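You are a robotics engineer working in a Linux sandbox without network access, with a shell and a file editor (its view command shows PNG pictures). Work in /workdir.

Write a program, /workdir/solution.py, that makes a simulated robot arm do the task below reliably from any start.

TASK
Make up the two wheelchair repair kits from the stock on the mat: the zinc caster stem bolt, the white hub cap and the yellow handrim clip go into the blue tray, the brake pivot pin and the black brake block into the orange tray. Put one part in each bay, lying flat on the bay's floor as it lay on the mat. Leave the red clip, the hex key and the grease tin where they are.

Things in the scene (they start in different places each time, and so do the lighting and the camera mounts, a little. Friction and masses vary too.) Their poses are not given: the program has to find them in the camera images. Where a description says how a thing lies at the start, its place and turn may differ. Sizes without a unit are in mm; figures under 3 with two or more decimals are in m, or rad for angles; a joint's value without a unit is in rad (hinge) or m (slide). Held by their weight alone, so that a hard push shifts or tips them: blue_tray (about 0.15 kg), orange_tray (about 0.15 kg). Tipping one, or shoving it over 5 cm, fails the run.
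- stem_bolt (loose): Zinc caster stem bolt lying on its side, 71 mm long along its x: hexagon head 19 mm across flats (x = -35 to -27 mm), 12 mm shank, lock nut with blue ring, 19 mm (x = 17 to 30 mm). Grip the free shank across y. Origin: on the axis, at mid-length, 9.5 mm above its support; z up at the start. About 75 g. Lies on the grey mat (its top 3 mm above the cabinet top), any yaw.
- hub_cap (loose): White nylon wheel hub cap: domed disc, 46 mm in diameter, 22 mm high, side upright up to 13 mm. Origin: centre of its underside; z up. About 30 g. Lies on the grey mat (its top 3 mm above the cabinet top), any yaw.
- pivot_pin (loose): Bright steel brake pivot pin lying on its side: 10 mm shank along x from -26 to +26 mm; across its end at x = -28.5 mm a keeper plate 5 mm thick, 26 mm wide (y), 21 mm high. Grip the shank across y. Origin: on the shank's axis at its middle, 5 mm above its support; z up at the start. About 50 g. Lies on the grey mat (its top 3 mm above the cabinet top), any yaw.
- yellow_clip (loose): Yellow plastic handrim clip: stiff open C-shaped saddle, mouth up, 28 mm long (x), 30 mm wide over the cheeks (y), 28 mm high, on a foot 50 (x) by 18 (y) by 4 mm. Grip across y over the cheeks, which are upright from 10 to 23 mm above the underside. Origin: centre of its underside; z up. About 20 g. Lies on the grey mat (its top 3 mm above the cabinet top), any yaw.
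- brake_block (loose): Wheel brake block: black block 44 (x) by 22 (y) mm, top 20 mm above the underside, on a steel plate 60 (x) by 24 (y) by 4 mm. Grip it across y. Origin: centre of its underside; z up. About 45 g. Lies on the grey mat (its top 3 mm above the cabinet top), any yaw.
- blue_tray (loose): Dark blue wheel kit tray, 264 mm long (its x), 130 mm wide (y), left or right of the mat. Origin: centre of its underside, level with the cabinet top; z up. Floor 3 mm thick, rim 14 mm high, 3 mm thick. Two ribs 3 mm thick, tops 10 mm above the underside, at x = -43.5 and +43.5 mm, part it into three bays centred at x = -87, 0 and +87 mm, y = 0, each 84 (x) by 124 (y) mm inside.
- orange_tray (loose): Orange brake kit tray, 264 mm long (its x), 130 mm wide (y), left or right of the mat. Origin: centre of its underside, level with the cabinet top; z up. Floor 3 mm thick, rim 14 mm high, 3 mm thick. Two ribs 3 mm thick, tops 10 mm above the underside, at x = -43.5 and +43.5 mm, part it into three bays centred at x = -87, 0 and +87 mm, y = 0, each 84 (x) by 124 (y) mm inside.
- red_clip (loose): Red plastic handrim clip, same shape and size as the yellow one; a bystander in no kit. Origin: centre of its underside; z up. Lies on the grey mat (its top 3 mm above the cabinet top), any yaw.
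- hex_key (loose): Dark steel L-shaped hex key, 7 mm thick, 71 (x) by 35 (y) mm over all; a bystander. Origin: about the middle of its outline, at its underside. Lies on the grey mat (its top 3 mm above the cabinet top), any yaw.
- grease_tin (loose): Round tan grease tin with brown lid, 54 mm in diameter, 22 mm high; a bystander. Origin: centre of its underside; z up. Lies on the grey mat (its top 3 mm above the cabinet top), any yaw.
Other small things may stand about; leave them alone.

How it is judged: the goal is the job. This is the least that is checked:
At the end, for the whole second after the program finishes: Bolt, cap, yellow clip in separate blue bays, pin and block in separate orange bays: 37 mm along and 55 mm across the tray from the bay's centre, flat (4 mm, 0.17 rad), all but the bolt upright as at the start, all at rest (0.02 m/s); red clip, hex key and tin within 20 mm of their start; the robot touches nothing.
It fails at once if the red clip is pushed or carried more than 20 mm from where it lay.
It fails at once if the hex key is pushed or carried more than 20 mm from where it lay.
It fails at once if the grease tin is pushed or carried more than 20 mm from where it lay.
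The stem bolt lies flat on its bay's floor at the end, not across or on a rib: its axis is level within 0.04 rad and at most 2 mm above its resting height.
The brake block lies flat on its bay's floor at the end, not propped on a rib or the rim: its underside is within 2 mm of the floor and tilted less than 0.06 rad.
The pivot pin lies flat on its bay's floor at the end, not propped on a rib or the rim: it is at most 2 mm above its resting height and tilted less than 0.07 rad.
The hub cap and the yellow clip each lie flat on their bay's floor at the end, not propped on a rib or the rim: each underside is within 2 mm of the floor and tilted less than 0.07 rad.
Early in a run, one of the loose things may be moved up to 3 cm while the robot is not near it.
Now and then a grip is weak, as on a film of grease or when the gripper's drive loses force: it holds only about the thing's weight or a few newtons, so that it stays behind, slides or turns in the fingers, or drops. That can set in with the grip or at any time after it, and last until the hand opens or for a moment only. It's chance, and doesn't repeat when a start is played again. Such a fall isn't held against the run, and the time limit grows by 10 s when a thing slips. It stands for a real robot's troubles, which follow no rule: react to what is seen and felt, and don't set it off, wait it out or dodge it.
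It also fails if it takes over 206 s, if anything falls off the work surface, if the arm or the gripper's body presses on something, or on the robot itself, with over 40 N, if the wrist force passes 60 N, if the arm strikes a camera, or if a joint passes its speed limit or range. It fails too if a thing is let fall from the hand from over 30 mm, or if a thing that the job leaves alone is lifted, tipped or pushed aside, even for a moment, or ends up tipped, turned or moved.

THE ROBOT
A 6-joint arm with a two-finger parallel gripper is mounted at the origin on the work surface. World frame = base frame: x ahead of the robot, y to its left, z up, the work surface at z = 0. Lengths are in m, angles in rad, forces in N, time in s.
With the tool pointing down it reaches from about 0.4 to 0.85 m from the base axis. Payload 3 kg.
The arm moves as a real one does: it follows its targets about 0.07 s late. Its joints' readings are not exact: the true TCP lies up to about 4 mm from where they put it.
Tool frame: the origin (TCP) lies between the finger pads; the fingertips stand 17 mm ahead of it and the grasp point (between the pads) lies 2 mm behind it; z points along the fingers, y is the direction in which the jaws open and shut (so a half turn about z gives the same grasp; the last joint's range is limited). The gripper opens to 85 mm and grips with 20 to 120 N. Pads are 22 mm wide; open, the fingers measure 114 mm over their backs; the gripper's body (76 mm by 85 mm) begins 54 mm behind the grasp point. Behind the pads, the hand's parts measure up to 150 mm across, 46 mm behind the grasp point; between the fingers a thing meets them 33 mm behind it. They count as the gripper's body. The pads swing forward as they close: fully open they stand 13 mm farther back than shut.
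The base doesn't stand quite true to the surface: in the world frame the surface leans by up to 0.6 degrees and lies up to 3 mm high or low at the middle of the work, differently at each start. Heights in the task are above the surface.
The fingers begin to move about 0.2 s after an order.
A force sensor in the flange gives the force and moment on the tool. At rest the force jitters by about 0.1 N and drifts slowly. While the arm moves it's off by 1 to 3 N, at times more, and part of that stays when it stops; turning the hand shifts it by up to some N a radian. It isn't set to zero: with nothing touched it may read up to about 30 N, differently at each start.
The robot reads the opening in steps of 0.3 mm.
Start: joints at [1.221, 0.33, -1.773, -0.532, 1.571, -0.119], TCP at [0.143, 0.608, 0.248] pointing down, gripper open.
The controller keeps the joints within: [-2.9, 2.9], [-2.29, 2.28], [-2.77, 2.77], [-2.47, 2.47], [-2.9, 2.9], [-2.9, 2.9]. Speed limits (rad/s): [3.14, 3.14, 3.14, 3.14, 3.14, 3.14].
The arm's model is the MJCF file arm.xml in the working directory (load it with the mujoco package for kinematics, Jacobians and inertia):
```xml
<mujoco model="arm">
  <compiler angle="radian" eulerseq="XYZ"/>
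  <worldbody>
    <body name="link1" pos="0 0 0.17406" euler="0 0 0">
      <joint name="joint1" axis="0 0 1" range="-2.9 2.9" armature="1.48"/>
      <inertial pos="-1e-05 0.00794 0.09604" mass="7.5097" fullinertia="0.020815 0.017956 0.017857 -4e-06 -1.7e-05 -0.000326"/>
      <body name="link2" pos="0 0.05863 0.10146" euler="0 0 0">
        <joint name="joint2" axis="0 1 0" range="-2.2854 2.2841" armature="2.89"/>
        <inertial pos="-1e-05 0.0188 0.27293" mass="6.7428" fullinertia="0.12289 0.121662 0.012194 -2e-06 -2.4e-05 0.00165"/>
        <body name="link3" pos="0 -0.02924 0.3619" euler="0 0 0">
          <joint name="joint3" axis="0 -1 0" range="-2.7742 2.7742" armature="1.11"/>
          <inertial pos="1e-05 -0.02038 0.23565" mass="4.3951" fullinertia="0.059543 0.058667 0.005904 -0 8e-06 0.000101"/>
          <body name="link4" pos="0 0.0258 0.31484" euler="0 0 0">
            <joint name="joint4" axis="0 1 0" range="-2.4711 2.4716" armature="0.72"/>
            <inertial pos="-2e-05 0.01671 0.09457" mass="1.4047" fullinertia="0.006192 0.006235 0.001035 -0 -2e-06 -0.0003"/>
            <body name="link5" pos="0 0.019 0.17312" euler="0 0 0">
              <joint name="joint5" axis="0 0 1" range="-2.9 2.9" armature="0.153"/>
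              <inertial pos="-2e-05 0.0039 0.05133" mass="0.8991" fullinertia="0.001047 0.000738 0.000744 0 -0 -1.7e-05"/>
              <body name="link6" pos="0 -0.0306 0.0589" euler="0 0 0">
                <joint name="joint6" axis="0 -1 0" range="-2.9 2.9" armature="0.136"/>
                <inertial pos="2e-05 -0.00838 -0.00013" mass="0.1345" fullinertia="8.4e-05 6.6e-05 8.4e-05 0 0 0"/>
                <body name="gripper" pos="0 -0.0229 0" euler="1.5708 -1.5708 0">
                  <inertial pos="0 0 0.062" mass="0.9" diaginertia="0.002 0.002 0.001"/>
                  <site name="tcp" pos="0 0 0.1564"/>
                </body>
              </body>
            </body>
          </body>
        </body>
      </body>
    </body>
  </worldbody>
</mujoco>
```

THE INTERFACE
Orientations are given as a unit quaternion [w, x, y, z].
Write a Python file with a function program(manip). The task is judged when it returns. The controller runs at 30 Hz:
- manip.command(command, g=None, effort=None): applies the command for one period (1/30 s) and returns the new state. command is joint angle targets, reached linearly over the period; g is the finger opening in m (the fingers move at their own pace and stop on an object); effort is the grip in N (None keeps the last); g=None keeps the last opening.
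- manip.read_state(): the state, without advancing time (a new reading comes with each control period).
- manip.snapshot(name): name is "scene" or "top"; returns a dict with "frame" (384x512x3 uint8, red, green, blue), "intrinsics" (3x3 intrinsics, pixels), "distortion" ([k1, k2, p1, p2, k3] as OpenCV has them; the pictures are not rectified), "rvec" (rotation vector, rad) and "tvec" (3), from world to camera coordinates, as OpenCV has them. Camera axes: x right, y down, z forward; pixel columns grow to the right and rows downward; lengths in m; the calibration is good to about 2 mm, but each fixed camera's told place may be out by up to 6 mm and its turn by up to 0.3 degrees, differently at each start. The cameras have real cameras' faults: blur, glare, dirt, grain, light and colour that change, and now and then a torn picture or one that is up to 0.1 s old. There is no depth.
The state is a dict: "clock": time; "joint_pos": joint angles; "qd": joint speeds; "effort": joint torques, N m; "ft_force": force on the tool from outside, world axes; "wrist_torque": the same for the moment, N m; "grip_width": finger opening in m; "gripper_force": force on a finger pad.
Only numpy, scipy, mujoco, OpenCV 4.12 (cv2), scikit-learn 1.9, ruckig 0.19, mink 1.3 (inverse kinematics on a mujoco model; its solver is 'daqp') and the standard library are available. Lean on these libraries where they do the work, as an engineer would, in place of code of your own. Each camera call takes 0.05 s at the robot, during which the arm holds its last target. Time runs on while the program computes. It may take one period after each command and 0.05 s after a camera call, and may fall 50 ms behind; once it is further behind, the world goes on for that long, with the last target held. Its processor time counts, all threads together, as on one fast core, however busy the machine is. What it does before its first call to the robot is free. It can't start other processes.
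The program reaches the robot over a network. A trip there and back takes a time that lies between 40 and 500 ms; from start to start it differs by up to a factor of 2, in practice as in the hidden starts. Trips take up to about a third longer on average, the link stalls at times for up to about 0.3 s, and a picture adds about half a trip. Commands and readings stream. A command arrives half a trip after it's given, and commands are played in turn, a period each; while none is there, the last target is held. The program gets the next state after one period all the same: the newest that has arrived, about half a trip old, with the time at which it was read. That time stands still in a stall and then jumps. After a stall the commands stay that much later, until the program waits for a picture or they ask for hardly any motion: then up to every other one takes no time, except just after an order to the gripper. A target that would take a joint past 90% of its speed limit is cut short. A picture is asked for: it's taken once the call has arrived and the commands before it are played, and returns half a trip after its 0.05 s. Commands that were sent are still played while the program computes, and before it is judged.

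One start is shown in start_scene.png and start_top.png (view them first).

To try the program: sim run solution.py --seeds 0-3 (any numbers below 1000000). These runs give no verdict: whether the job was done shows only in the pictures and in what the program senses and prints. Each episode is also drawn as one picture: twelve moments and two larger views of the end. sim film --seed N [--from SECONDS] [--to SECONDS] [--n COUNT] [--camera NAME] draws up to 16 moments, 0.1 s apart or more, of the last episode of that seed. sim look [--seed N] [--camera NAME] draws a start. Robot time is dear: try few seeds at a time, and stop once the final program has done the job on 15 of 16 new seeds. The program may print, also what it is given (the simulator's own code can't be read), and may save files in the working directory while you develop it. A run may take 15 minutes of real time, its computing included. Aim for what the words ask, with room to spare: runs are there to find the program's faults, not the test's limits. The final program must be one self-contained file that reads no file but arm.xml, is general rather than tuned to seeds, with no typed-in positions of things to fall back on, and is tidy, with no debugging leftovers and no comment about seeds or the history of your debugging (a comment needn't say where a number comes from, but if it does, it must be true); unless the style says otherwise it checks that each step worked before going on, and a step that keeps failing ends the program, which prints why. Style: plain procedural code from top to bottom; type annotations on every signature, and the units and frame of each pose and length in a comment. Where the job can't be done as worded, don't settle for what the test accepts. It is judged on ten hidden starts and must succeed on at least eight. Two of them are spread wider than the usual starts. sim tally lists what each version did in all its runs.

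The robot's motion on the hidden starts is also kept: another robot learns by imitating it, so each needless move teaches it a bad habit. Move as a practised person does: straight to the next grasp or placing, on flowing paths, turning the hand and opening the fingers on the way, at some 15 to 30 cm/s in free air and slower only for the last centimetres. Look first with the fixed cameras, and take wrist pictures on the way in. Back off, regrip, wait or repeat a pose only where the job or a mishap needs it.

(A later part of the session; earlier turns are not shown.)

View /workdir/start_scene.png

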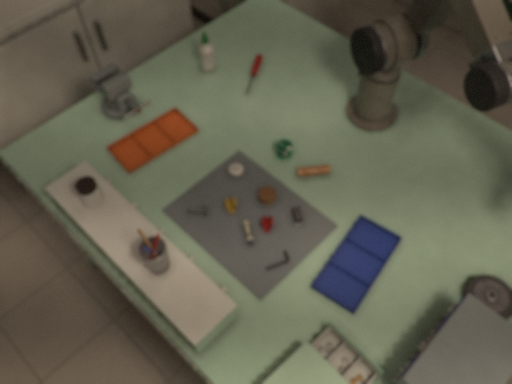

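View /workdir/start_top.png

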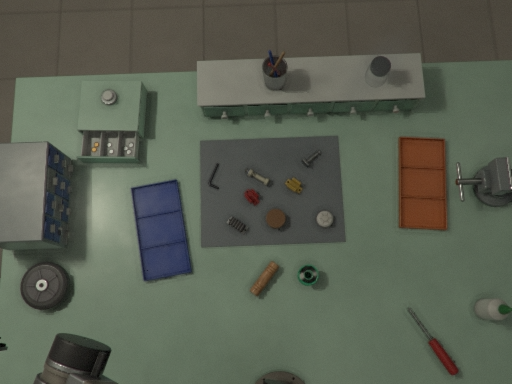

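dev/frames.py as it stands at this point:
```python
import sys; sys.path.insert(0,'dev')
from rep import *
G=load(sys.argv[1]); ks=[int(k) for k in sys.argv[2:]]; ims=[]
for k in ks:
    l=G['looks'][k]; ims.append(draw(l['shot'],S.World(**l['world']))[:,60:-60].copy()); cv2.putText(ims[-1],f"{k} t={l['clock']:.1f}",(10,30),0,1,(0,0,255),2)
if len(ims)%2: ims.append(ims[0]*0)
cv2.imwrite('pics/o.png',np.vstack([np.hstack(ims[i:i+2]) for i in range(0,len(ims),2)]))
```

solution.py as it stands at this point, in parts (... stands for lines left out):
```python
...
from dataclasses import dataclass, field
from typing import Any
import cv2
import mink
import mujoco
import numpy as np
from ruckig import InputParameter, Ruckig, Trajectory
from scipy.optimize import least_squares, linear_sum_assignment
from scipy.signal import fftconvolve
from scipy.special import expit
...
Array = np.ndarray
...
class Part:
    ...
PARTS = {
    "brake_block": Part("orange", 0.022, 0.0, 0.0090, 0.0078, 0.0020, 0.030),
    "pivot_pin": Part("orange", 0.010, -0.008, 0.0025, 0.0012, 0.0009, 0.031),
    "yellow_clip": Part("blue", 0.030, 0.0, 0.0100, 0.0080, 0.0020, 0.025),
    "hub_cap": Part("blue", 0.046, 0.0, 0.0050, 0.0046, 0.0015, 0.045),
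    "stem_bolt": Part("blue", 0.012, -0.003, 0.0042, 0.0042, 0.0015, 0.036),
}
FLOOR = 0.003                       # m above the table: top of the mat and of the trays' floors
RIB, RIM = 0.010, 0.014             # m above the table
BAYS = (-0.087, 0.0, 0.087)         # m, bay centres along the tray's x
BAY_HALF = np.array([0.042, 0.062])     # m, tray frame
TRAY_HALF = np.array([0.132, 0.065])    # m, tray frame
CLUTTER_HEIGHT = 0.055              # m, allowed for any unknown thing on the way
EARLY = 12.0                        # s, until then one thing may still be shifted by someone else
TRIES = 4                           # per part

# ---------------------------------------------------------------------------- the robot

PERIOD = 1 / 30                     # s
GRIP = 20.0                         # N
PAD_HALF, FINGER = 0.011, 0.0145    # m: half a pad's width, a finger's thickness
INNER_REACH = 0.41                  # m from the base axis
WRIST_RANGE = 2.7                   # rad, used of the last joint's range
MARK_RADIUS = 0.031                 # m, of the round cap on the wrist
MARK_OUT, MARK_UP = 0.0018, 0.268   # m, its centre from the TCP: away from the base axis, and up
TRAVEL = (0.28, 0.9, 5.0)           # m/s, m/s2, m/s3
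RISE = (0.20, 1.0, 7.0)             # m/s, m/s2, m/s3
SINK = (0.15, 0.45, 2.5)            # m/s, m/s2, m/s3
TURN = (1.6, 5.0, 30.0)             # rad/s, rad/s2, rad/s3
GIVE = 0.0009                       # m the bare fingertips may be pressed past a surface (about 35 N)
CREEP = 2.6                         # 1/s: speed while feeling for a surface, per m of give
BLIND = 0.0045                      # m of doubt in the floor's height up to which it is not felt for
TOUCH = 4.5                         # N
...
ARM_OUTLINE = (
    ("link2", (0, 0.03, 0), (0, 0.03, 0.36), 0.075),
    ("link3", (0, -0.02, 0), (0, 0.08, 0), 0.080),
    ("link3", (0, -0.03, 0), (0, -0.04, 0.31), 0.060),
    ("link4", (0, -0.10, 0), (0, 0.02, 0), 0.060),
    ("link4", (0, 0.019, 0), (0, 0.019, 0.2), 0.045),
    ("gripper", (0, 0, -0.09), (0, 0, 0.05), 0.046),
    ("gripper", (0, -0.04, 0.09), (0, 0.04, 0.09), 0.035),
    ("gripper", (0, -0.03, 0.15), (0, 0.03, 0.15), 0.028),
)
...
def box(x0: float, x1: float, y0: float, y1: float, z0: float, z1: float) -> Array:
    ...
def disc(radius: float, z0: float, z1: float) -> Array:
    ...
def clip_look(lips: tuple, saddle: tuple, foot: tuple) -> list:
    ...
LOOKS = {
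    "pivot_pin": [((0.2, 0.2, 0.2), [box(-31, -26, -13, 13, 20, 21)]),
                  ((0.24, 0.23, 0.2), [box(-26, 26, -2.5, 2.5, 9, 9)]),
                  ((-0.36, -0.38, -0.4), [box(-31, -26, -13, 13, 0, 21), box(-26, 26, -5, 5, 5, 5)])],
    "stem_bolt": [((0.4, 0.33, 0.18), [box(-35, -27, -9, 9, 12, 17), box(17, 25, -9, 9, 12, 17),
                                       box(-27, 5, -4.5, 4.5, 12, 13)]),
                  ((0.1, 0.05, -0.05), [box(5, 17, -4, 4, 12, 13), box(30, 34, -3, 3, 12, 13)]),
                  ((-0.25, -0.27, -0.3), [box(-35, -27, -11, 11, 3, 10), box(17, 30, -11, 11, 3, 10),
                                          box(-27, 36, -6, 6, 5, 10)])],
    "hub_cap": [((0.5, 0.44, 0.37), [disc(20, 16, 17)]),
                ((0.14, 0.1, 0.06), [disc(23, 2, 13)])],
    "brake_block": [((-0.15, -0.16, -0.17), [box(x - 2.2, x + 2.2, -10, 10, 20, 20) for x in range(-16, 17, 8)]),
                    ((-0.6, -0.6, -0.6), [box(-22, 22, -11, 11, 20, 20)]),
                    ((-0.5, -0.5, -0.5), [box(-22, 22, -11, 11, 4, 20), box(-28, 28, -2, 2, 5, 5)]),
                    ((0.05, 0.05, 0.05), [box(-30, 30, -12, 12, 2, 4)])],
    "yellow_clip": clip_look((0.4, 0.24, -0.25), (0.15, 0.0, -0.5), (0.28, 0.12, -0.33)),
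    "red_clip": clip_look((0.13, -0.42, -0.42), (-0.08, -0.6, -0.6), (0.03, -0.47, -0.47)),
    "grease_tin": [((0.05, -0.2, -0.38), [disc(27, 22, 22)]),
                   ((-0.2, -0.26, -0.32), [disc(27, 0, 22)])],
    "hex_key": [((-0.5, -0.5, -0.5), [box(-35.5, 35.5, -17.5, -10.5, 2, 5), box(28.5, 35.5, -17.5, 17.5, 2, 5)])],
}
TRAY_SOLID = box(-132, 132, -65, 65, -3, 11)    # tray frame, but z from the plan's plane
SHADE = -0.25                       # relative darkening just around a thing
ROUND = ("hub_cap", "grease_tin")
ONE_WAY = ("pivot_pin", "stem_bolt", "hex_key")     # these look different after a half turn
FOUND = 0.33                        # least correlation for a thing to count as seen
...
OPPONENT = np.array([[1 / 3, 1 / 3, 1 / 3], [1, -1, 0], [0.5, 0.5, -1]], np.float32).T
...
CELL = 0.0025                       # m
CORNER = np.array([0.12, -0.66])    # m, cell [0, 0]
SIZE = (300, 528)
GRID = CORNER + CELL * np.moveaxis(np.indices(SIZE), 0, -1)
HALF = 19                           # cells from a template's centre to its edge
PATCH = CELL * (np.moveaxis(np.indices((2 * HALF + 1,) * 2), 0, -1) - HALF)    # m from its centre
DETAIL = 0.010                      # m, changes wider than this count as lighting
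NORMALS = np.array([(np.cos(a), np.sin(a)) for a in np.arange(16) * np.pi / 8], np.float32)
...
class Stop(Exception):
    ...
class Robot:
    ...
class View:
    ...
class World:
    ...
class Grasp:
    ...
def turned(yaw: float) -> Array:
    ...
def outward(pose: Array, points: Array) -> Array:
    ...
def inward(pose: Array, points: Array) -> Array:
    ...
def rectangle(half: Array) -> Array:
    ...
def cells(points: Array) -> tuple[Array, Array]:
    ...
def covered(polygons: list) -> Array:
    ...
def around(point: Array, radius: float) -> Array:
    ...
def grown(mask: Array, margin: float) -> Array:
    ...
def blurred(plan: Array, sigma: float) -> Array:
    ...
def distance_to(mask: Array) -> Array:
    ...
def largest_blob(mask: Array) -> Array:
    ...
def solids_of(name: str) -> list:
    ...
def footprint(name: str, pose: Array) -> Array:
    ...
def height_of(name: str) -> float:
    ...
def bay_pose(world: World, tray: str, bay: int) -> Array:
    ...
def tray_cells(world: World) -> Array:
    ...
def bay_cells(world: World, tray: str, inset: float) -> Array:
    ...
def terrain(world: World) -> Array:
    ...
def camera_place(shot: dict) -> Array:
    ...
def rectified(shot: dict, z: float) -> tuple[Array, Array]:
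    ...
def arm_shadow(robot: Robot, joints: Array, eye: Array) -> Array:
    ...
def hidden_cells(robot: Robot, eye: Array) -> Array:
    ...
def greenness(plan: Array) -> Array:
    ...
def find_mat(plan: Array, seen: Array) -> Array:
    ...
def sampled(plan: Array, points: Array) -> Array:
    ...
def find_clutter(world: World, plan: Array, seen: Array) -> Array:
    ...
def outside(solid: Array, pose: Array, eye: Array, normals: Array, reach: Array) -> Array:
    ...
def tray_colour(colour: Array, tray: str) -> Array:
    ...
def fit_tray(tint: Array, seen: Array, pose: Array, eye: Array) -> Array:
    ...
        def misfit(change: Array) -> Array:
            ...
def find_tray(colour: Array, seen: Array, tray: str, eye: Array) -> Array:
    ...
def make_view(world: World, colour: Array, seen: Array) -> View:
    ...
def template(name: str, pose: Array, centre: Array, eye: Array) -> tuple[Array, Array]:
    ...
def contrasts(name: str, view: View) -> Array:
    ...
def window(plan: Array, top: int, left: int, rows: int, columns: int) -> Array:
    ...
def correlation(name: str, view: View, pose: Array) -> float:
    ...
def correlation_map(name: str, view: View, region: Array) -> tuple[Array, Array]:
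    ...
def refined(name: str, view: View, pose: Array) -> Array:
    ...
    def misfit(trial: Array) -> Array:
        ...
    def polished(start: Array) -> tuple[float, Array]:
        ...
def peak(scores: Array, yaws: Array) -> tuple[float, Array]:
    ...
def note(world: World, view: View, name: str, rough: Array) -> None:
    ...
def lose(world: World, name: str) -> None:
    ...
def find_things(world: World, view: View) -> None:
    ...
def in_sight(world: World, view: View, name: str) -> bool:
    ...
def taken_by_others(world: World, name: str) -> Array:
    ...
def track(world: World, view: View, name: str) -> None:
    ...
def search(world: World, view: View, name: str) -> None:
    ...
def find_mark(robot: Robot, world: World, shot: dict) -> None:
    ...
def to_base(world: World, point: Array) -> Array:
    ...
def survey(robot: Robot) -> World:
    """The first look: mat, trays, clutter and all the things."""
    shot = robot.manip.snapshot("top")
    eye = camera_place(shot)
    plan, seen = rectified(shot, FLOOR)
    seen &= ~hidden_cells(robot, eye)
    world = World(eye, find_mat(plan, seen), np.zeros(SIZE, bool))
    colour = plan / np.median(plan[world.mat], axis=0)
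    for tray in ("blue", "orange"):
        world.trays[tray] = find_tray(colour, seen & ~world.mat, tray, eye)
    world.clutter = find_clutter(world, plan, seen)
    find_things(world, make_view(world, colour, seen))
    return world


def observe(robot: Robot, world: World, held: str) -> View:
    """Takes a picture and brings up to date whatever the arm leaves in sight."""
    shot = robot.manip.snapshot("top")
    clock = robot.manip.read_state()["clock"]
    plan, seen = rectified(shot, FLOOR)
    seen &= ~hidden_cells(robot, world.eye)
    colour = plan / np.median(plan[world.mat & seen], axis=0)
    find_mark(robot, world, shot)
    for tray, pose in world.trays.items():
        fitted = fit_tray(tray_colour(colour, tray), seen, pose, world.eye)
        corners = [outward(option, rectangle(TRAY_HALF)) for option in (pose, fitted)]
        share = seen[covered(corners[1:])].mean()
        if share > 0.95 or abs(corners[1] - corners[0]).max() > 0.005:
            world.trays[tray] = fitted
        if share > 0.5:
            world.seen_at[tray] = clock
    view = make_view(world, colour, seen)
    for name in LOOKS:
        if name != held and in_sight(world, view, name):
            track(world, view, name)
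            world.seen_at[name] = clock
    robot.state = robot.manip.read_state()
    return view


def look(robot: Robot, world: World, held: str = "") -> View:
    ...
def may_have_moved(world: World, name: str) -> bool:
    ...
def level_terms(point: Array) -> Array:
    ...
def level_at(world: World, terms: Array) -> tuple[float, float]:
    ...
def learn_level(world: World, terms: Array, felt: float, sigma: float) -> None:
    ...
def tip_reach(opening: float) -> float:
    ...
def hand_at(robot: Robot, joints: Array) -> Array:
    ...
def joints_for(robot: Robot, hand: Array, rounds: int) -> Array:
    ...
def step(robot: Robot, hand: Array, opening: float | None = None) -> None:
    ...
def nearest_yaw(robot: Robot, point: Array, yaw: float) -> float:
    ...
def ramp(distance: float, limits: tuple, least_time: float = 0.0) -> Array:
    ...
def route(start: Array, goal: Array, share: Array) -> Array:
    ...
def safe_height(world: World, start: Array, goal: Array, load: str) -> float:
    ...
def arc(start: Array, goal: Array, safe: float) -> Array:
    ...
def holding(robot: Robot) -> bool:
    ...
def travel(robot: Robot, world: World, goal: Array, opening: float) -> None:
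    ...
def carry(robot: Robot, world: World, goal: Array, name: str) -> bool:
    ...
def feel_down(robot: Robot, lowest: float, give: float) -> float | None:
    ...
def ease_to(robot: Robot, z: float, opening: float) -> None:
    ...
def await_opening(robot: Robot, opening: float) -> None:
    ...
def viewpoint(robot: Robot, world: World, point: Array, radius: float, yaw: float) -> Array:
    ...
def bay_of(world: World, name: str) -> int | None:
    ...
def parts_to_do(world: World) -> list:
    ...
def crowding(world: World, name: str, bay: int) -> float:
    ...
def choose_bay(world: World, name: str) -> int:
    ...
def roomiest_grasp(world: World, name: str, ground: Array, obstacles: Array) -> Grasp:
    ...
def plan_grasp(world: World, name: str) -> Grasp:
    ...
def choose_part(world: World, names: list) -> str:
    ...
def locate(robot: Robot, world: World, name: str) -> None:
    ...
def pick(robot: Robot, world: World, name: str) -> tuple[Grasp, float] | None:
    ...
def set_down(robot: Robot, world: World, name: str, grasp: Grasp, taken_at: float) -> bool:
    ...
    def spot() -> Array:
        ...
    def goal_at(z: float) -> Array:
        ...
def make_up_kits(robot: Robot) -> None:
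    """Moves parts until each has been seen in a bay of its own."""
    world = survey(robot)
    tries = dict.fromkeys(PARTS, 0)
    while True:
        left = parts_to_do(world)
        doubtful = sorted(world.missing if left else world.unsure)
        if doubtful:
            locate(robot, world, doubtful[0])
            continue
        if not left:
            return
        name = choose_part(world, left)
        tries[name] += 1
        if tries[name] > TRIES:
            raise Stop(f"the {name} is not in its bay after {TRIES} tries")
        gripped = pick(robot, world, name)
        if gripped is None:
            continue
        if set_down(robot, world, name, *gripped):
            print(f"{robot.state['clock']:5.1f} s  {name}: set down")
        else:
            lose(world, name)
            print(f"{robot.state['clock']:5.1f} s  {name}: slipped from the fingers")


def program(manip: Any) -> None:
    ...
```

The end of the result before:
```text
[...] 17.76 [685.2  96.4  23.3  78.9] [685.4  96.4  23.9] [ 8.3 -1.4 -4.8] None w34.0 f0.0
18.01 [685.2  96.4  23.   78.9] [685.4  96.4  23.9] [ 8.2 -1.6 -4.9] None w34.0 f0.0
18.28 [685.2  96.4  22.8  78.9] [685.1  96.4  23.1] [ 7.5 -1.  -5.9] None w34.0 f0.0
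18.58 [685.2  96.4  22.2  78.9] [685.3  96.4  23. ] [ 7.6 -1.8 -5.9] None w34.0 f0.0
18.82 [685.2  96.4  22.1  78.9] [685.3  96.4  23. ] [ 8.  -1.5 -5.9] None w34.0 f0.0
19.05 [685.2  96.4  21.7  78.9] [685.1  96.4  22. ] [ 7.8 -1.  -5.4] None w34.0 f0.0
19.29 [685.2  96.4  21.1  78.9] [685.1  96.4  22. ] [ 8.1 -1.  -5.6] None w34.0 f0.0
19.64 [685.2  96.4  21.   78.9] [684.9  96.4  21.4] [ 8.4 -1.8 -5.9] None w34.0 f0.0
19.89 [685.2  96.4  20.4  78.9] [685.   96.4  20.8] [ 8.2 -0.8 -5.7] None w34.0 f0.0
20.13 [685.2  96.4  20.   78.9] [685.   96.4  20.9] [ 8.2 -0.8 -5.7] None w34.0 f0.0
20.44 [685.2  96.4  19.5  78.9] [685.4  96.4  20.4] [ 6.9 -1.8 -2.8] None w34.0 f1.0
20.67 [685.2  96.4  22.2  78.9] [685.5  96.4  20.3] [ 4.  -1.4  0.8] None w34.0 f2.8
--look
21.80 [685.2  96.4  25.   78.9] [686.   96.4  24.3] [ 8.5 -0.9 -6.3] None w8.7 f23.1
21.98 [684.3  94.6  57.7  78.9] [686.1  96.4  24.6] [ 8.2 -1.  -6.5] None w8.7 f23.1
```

```bash
cd /workdir && cat dev/off.py
```

```text
import sys,pickle,time; sys.path.insert(0,'.')
import numpy as np, cv2, solution as S, mink, mujoco
np.set_printoptions(precision=2,suppress=True,linewidth=200)
Q0=np.array([1.221,0.33,-1.773,-0.532,1.571,-0.119])
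class M:
    def __init__(s,shot): s.shot=shot
    def snapshot(s,n): return s.shot
    def read_state(s): return {'clock':0}
def robot(shot,q=Q0):
    r=S.Robot(M(shot),mink.Configuration(mujoco.MjModel.from_xml_path('arm.xml')),mink.FrameTask('tcp','site',1.,1.),{},np.array(q),None); r.hand=S.hand_at(r,r.joints); return r
def draw(shot,w,z=2,extra=None):
    im=S.rectified(shot,S.FLOOR)[0]; im=np.clip(im*115/np.median(im[w.mat]),0,255).astype(np.uint8)
    im[w.clutter]=im[w.clutter]//2+np.array([100,0,100],np.uint8)
    o=cv2.resize(im,None,fx=z,fy=z,interpolation=cv2.INTER_CUBIC); eye=w.eye
    def poly(p,c):
        q=((p-S.CORNER)/S.CELL+0.5)*z-0.5; cv2.polylines(o,[cv2.convexHull((q[:,::-1]*16).astype(np.int32).copy())],True,c,1,cv2.LINE_AA,4)
    cs=[(255,0,0),(0,255,255),(0,255,0),(255,255,0),(255,0,255),(255,255,255),(0,0,255),(0,160,255)]
    for n,c in zip(S.LOOKS,cs):
        if n not in w.things or n in w.unsure: continue
        P=S.outward(w.things[n],np.vstack(S.solids_of(n))); h=np.vstack(S.solids_of(n))[:,2:]
        poly(P+(P-eye[:2])*h/eye[2],c); poly(S.outward(w.things[n],[[0,0],[.02,0]]),c)
    for t in w.trays:
        for b in range(3): poly(S.outward(S.bay_pose(w,t,b),S.rectangle(S.BAY_HALF)),(255,255,255))
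    poly(S.GRID[w.mat],(0,0,0))
    return o[::-1,::-1,::-1]
if __name__=='__main__':
    L=pickle.load(open('data/looks.pkl','rb')); W={}; A=[]
    for s in L:
        if s==88 or 'top' not in L[s]: continue
        r=robot(L[s]['top']); t=time.process_time()
        try: w=S.survey(r)
        except S.Stop as e: print(s,e); continue
        t=time.process_time()-t; W[s]=w; g=S.GRID[w.mat]*1000
        sc=np.array([w.scores[n] for n in S.LOOKS]); room=np.array([S.plan_grasp(w,n).room*1000 for n in S.PARTS]); A.append(np.r_[sc,room,t])
        if sc.min()<.5 or room.min()<6 or abs(np.r_[g.min(0),g.max(0)]-[415,-200,725,200]).max()>4: print(s,g.min(0),g.max(0),sc,room,'%.2f'%t)
    print(np.median(A,0),np.min(A,0),sep='\n')
    T=np.array([np.r_[w.trays['blue'],w.trays['orange']] for w in W.values()]).reshape(-1,3); T[:,1]=abs(T[:,1]); print(T.min(0),T.max(0))
    pickle.dump(W,open('data/W.pkl','wb'))
```

```bash
cd /workdir && cat > dev/near.py <<'P'
import sys; sys.path.insert(0,'dev')
from off import *
L=pickle.load(open('data/looks.pkl','rb')); W=pickle.load(open('data/W.pkl','rb'))
res=[]
for s,w in W.items():
    D=S.distance_to(w.clutter); best=(9,None,None)
    for n,p in S.PARTS.items():
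        for b in range(3):
            way=S.route(w.things[n],S.bay_pose(w,p.tray,b),np.linspace(0,1,40))[4:-4]
            d=D[S.cells(way)]
            if d.min()<best[0]: best=(d.min(),way,n)
    way=S.route(np.array([.143,.608]),w.things['brake_block'],np.linspace(0,1,40))[10:]
    res.append((best[0],s,best[1],D[S.cells(way)].min(),way))
res.sort(key=lambda r:r[0]); print([(r[1],round(r[0]*1000)) for r in res[:30]])
print(sorted([(round(r[3]*1000),r[1]) for r in res])[:20])
ims=[]
for r in res[:6]+sorted(res,key=lambda r:r[3])[:3]:
    o=draw(L[r[1]]['top'],W[r[1]],1).copy()
    for way in (r[2],r[4]):
        q=(np.array(S.SIZE)-1-(way-S.CORNER)/S.CELL)[:,::-1].astype(np.int32); cv2.polylines(o,[q],False,(0,0,255))
    cv2.putText(o,str(r[1]),(5,20),0,.7,(0,255,255),2); ims.append(o)
cv2.imwrite('pics/o.png',np.vstack([np.hstack(ims[i:i+3]) for i in (0,3,6)]))
P
python dev/near.py
```

View /workdir/pics/o.png

```text
[(72, 31), (15, 32), (44, 34), (17, 38), (67, 38), (40, 38), (7, 41), (87, 42), (94, 46), (65, 48), (109, 48), (58, 49), (103, 51), (27, 52), (71, 53), (96, 58), (84, 59), (115, 62), (92, 63), (19, 65), (110, 67), (80, 67), (4, 68), (47, 68), (24, 69), (83, 69), (68, 70), (20, 70), (37, 70), (76, 70)]
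[(23, 106), (33, 116), (49, 112), (50, 52), (50, 58), (51, 57), (51, 80), (51, 103), (52, 13), (54, 9), (54, 37), (57, 46), (59, 97), (60, 27), (60, 108), (63, 69), (66, 2), (67, 91), (69, 89), (71, 7)]
```

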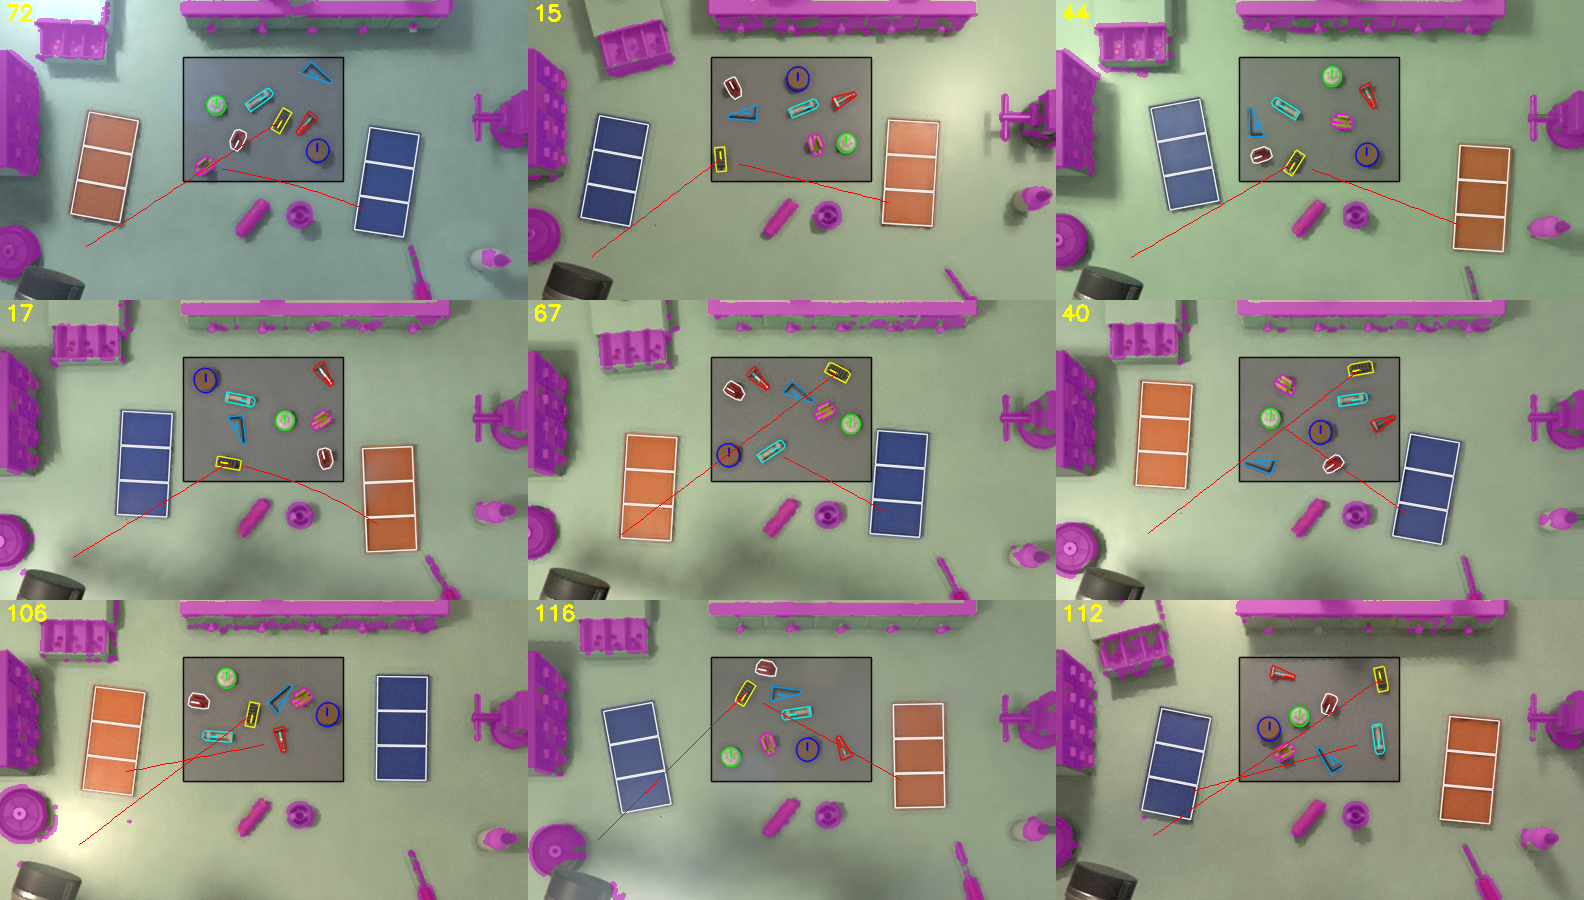

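```bash
cd /workdir && python - <<'P'
s=open('solution.py').read()
def rep(a,b,n=1):
    global s
    assert s.count(a)==n,(a,s.count(a))
    s=s.replace(a,b)
rep('''def observe(robot: Robot, world: World, held: str) -> View:
''','''def first_look(robot: Robot) -> World:
    """Surveys the scene, with a new picture if something is not to be seen in one."""
    for _ in range(TRIES - 1):
        try:
            return survey(robot)
        except Stop as reason:
            print(f"Looking again: {reason}.")
    return survey(robot)


def observe(robot: Robot, world: World, held: str) -> View:
''')
rep('"""The first look: mat, trays, clutter and all the things."""','"""Finds mat, trays, clutter and all the things in one picture."""')
rep('''    world = survey(robot)
    tries''','''    world = first_look(robot)
    tries''')
rep("TRIES = 4                           # per part","TRIES = 4                           # per part, and for the first look")
open('solution.py','w').write(s)
P
sim run solution.py --seeds 1000-1003 | tee runs/final.txt
```

```text
seed 1000: ran (53.73 s, 1.5 s of it while the program computed)
  peaks (forces smoothed over 0.04 s; joint_speed as a share of its limit): {'wrist_N': 36.03, 'joint_speed': 0.44}
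  printed:
     13.0 s  brake_block: set down
     27.1 s  pivot_pin: set down
     35.1 s  yellow_clip: set down
     43.1 s  hub_cap: set down
     50.0 s  stem_bolt: set down
     52.1 s  both kits are made up; each part was seen in its bay.
seed 1001: ran (52.83 s, 1.52 s of it while the program computed)
  peaks (forces smoothed over 0.04 s; joint_speed as a share of its limit): {'wrist_N': 22.05, 'joint_speed': 0.44}
  printed:
     14.1 s  brake_block: set down
     28.4 s  pivot_pin: set down
     36.4 s  yellow_clip: set down
     42.3 s  hub_cap: set down
     49.1 s  stem_bolt: set down
     51.3 s  both kits are made up; each part was seen in its bay.
seed 1002: ran (51.3 s, 1.54 s of it while the program computed)
  peaks (forces smoothed over 0.04 s; joint_speed as a share of its limit): {'wrist_N': 27.77, 'joint_speed': 0.55}
  printed:
     12.3 s  brake_block: set down
     21.6 s  pivot_pin: set down
     29.5 s  yellow_clip: set down
     40.0 s  hub_cap: set down
     47.8 s  stem_bolt: set down
     49.8 s  both kits are made up; each part was seen in its bay.
seed 1003: ran (52.43 s, 1.7 s of it while the program computed)
  peaks (forces smoothed over 0.04 s; joint_speed as a share of its limit): {'wrist_N': 25.43, 'joint_speed': 0.47}
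  printed:
     13.9 s  brake_block: set down
     25.8 s  pivot_pin: set down
     32.9 s  yellow_clip: set down
     39.4 s  hub_cap: set down
     48.7 s  stem_bolt: set down
     50.9 s  both kits are made up; each part was seen in its bay.
seed 1000 drawn, picture: /workdir/pics/film_22_1000.png
seed 1001 drawn, picture: /workdir/pics/film_22_1001.png
seed 1002 drawn, picture: /workdir/pics/film_22_1002.png
seed 1003 drawn, picture: /workdir/pics/film_22_1003.png
4 run
```

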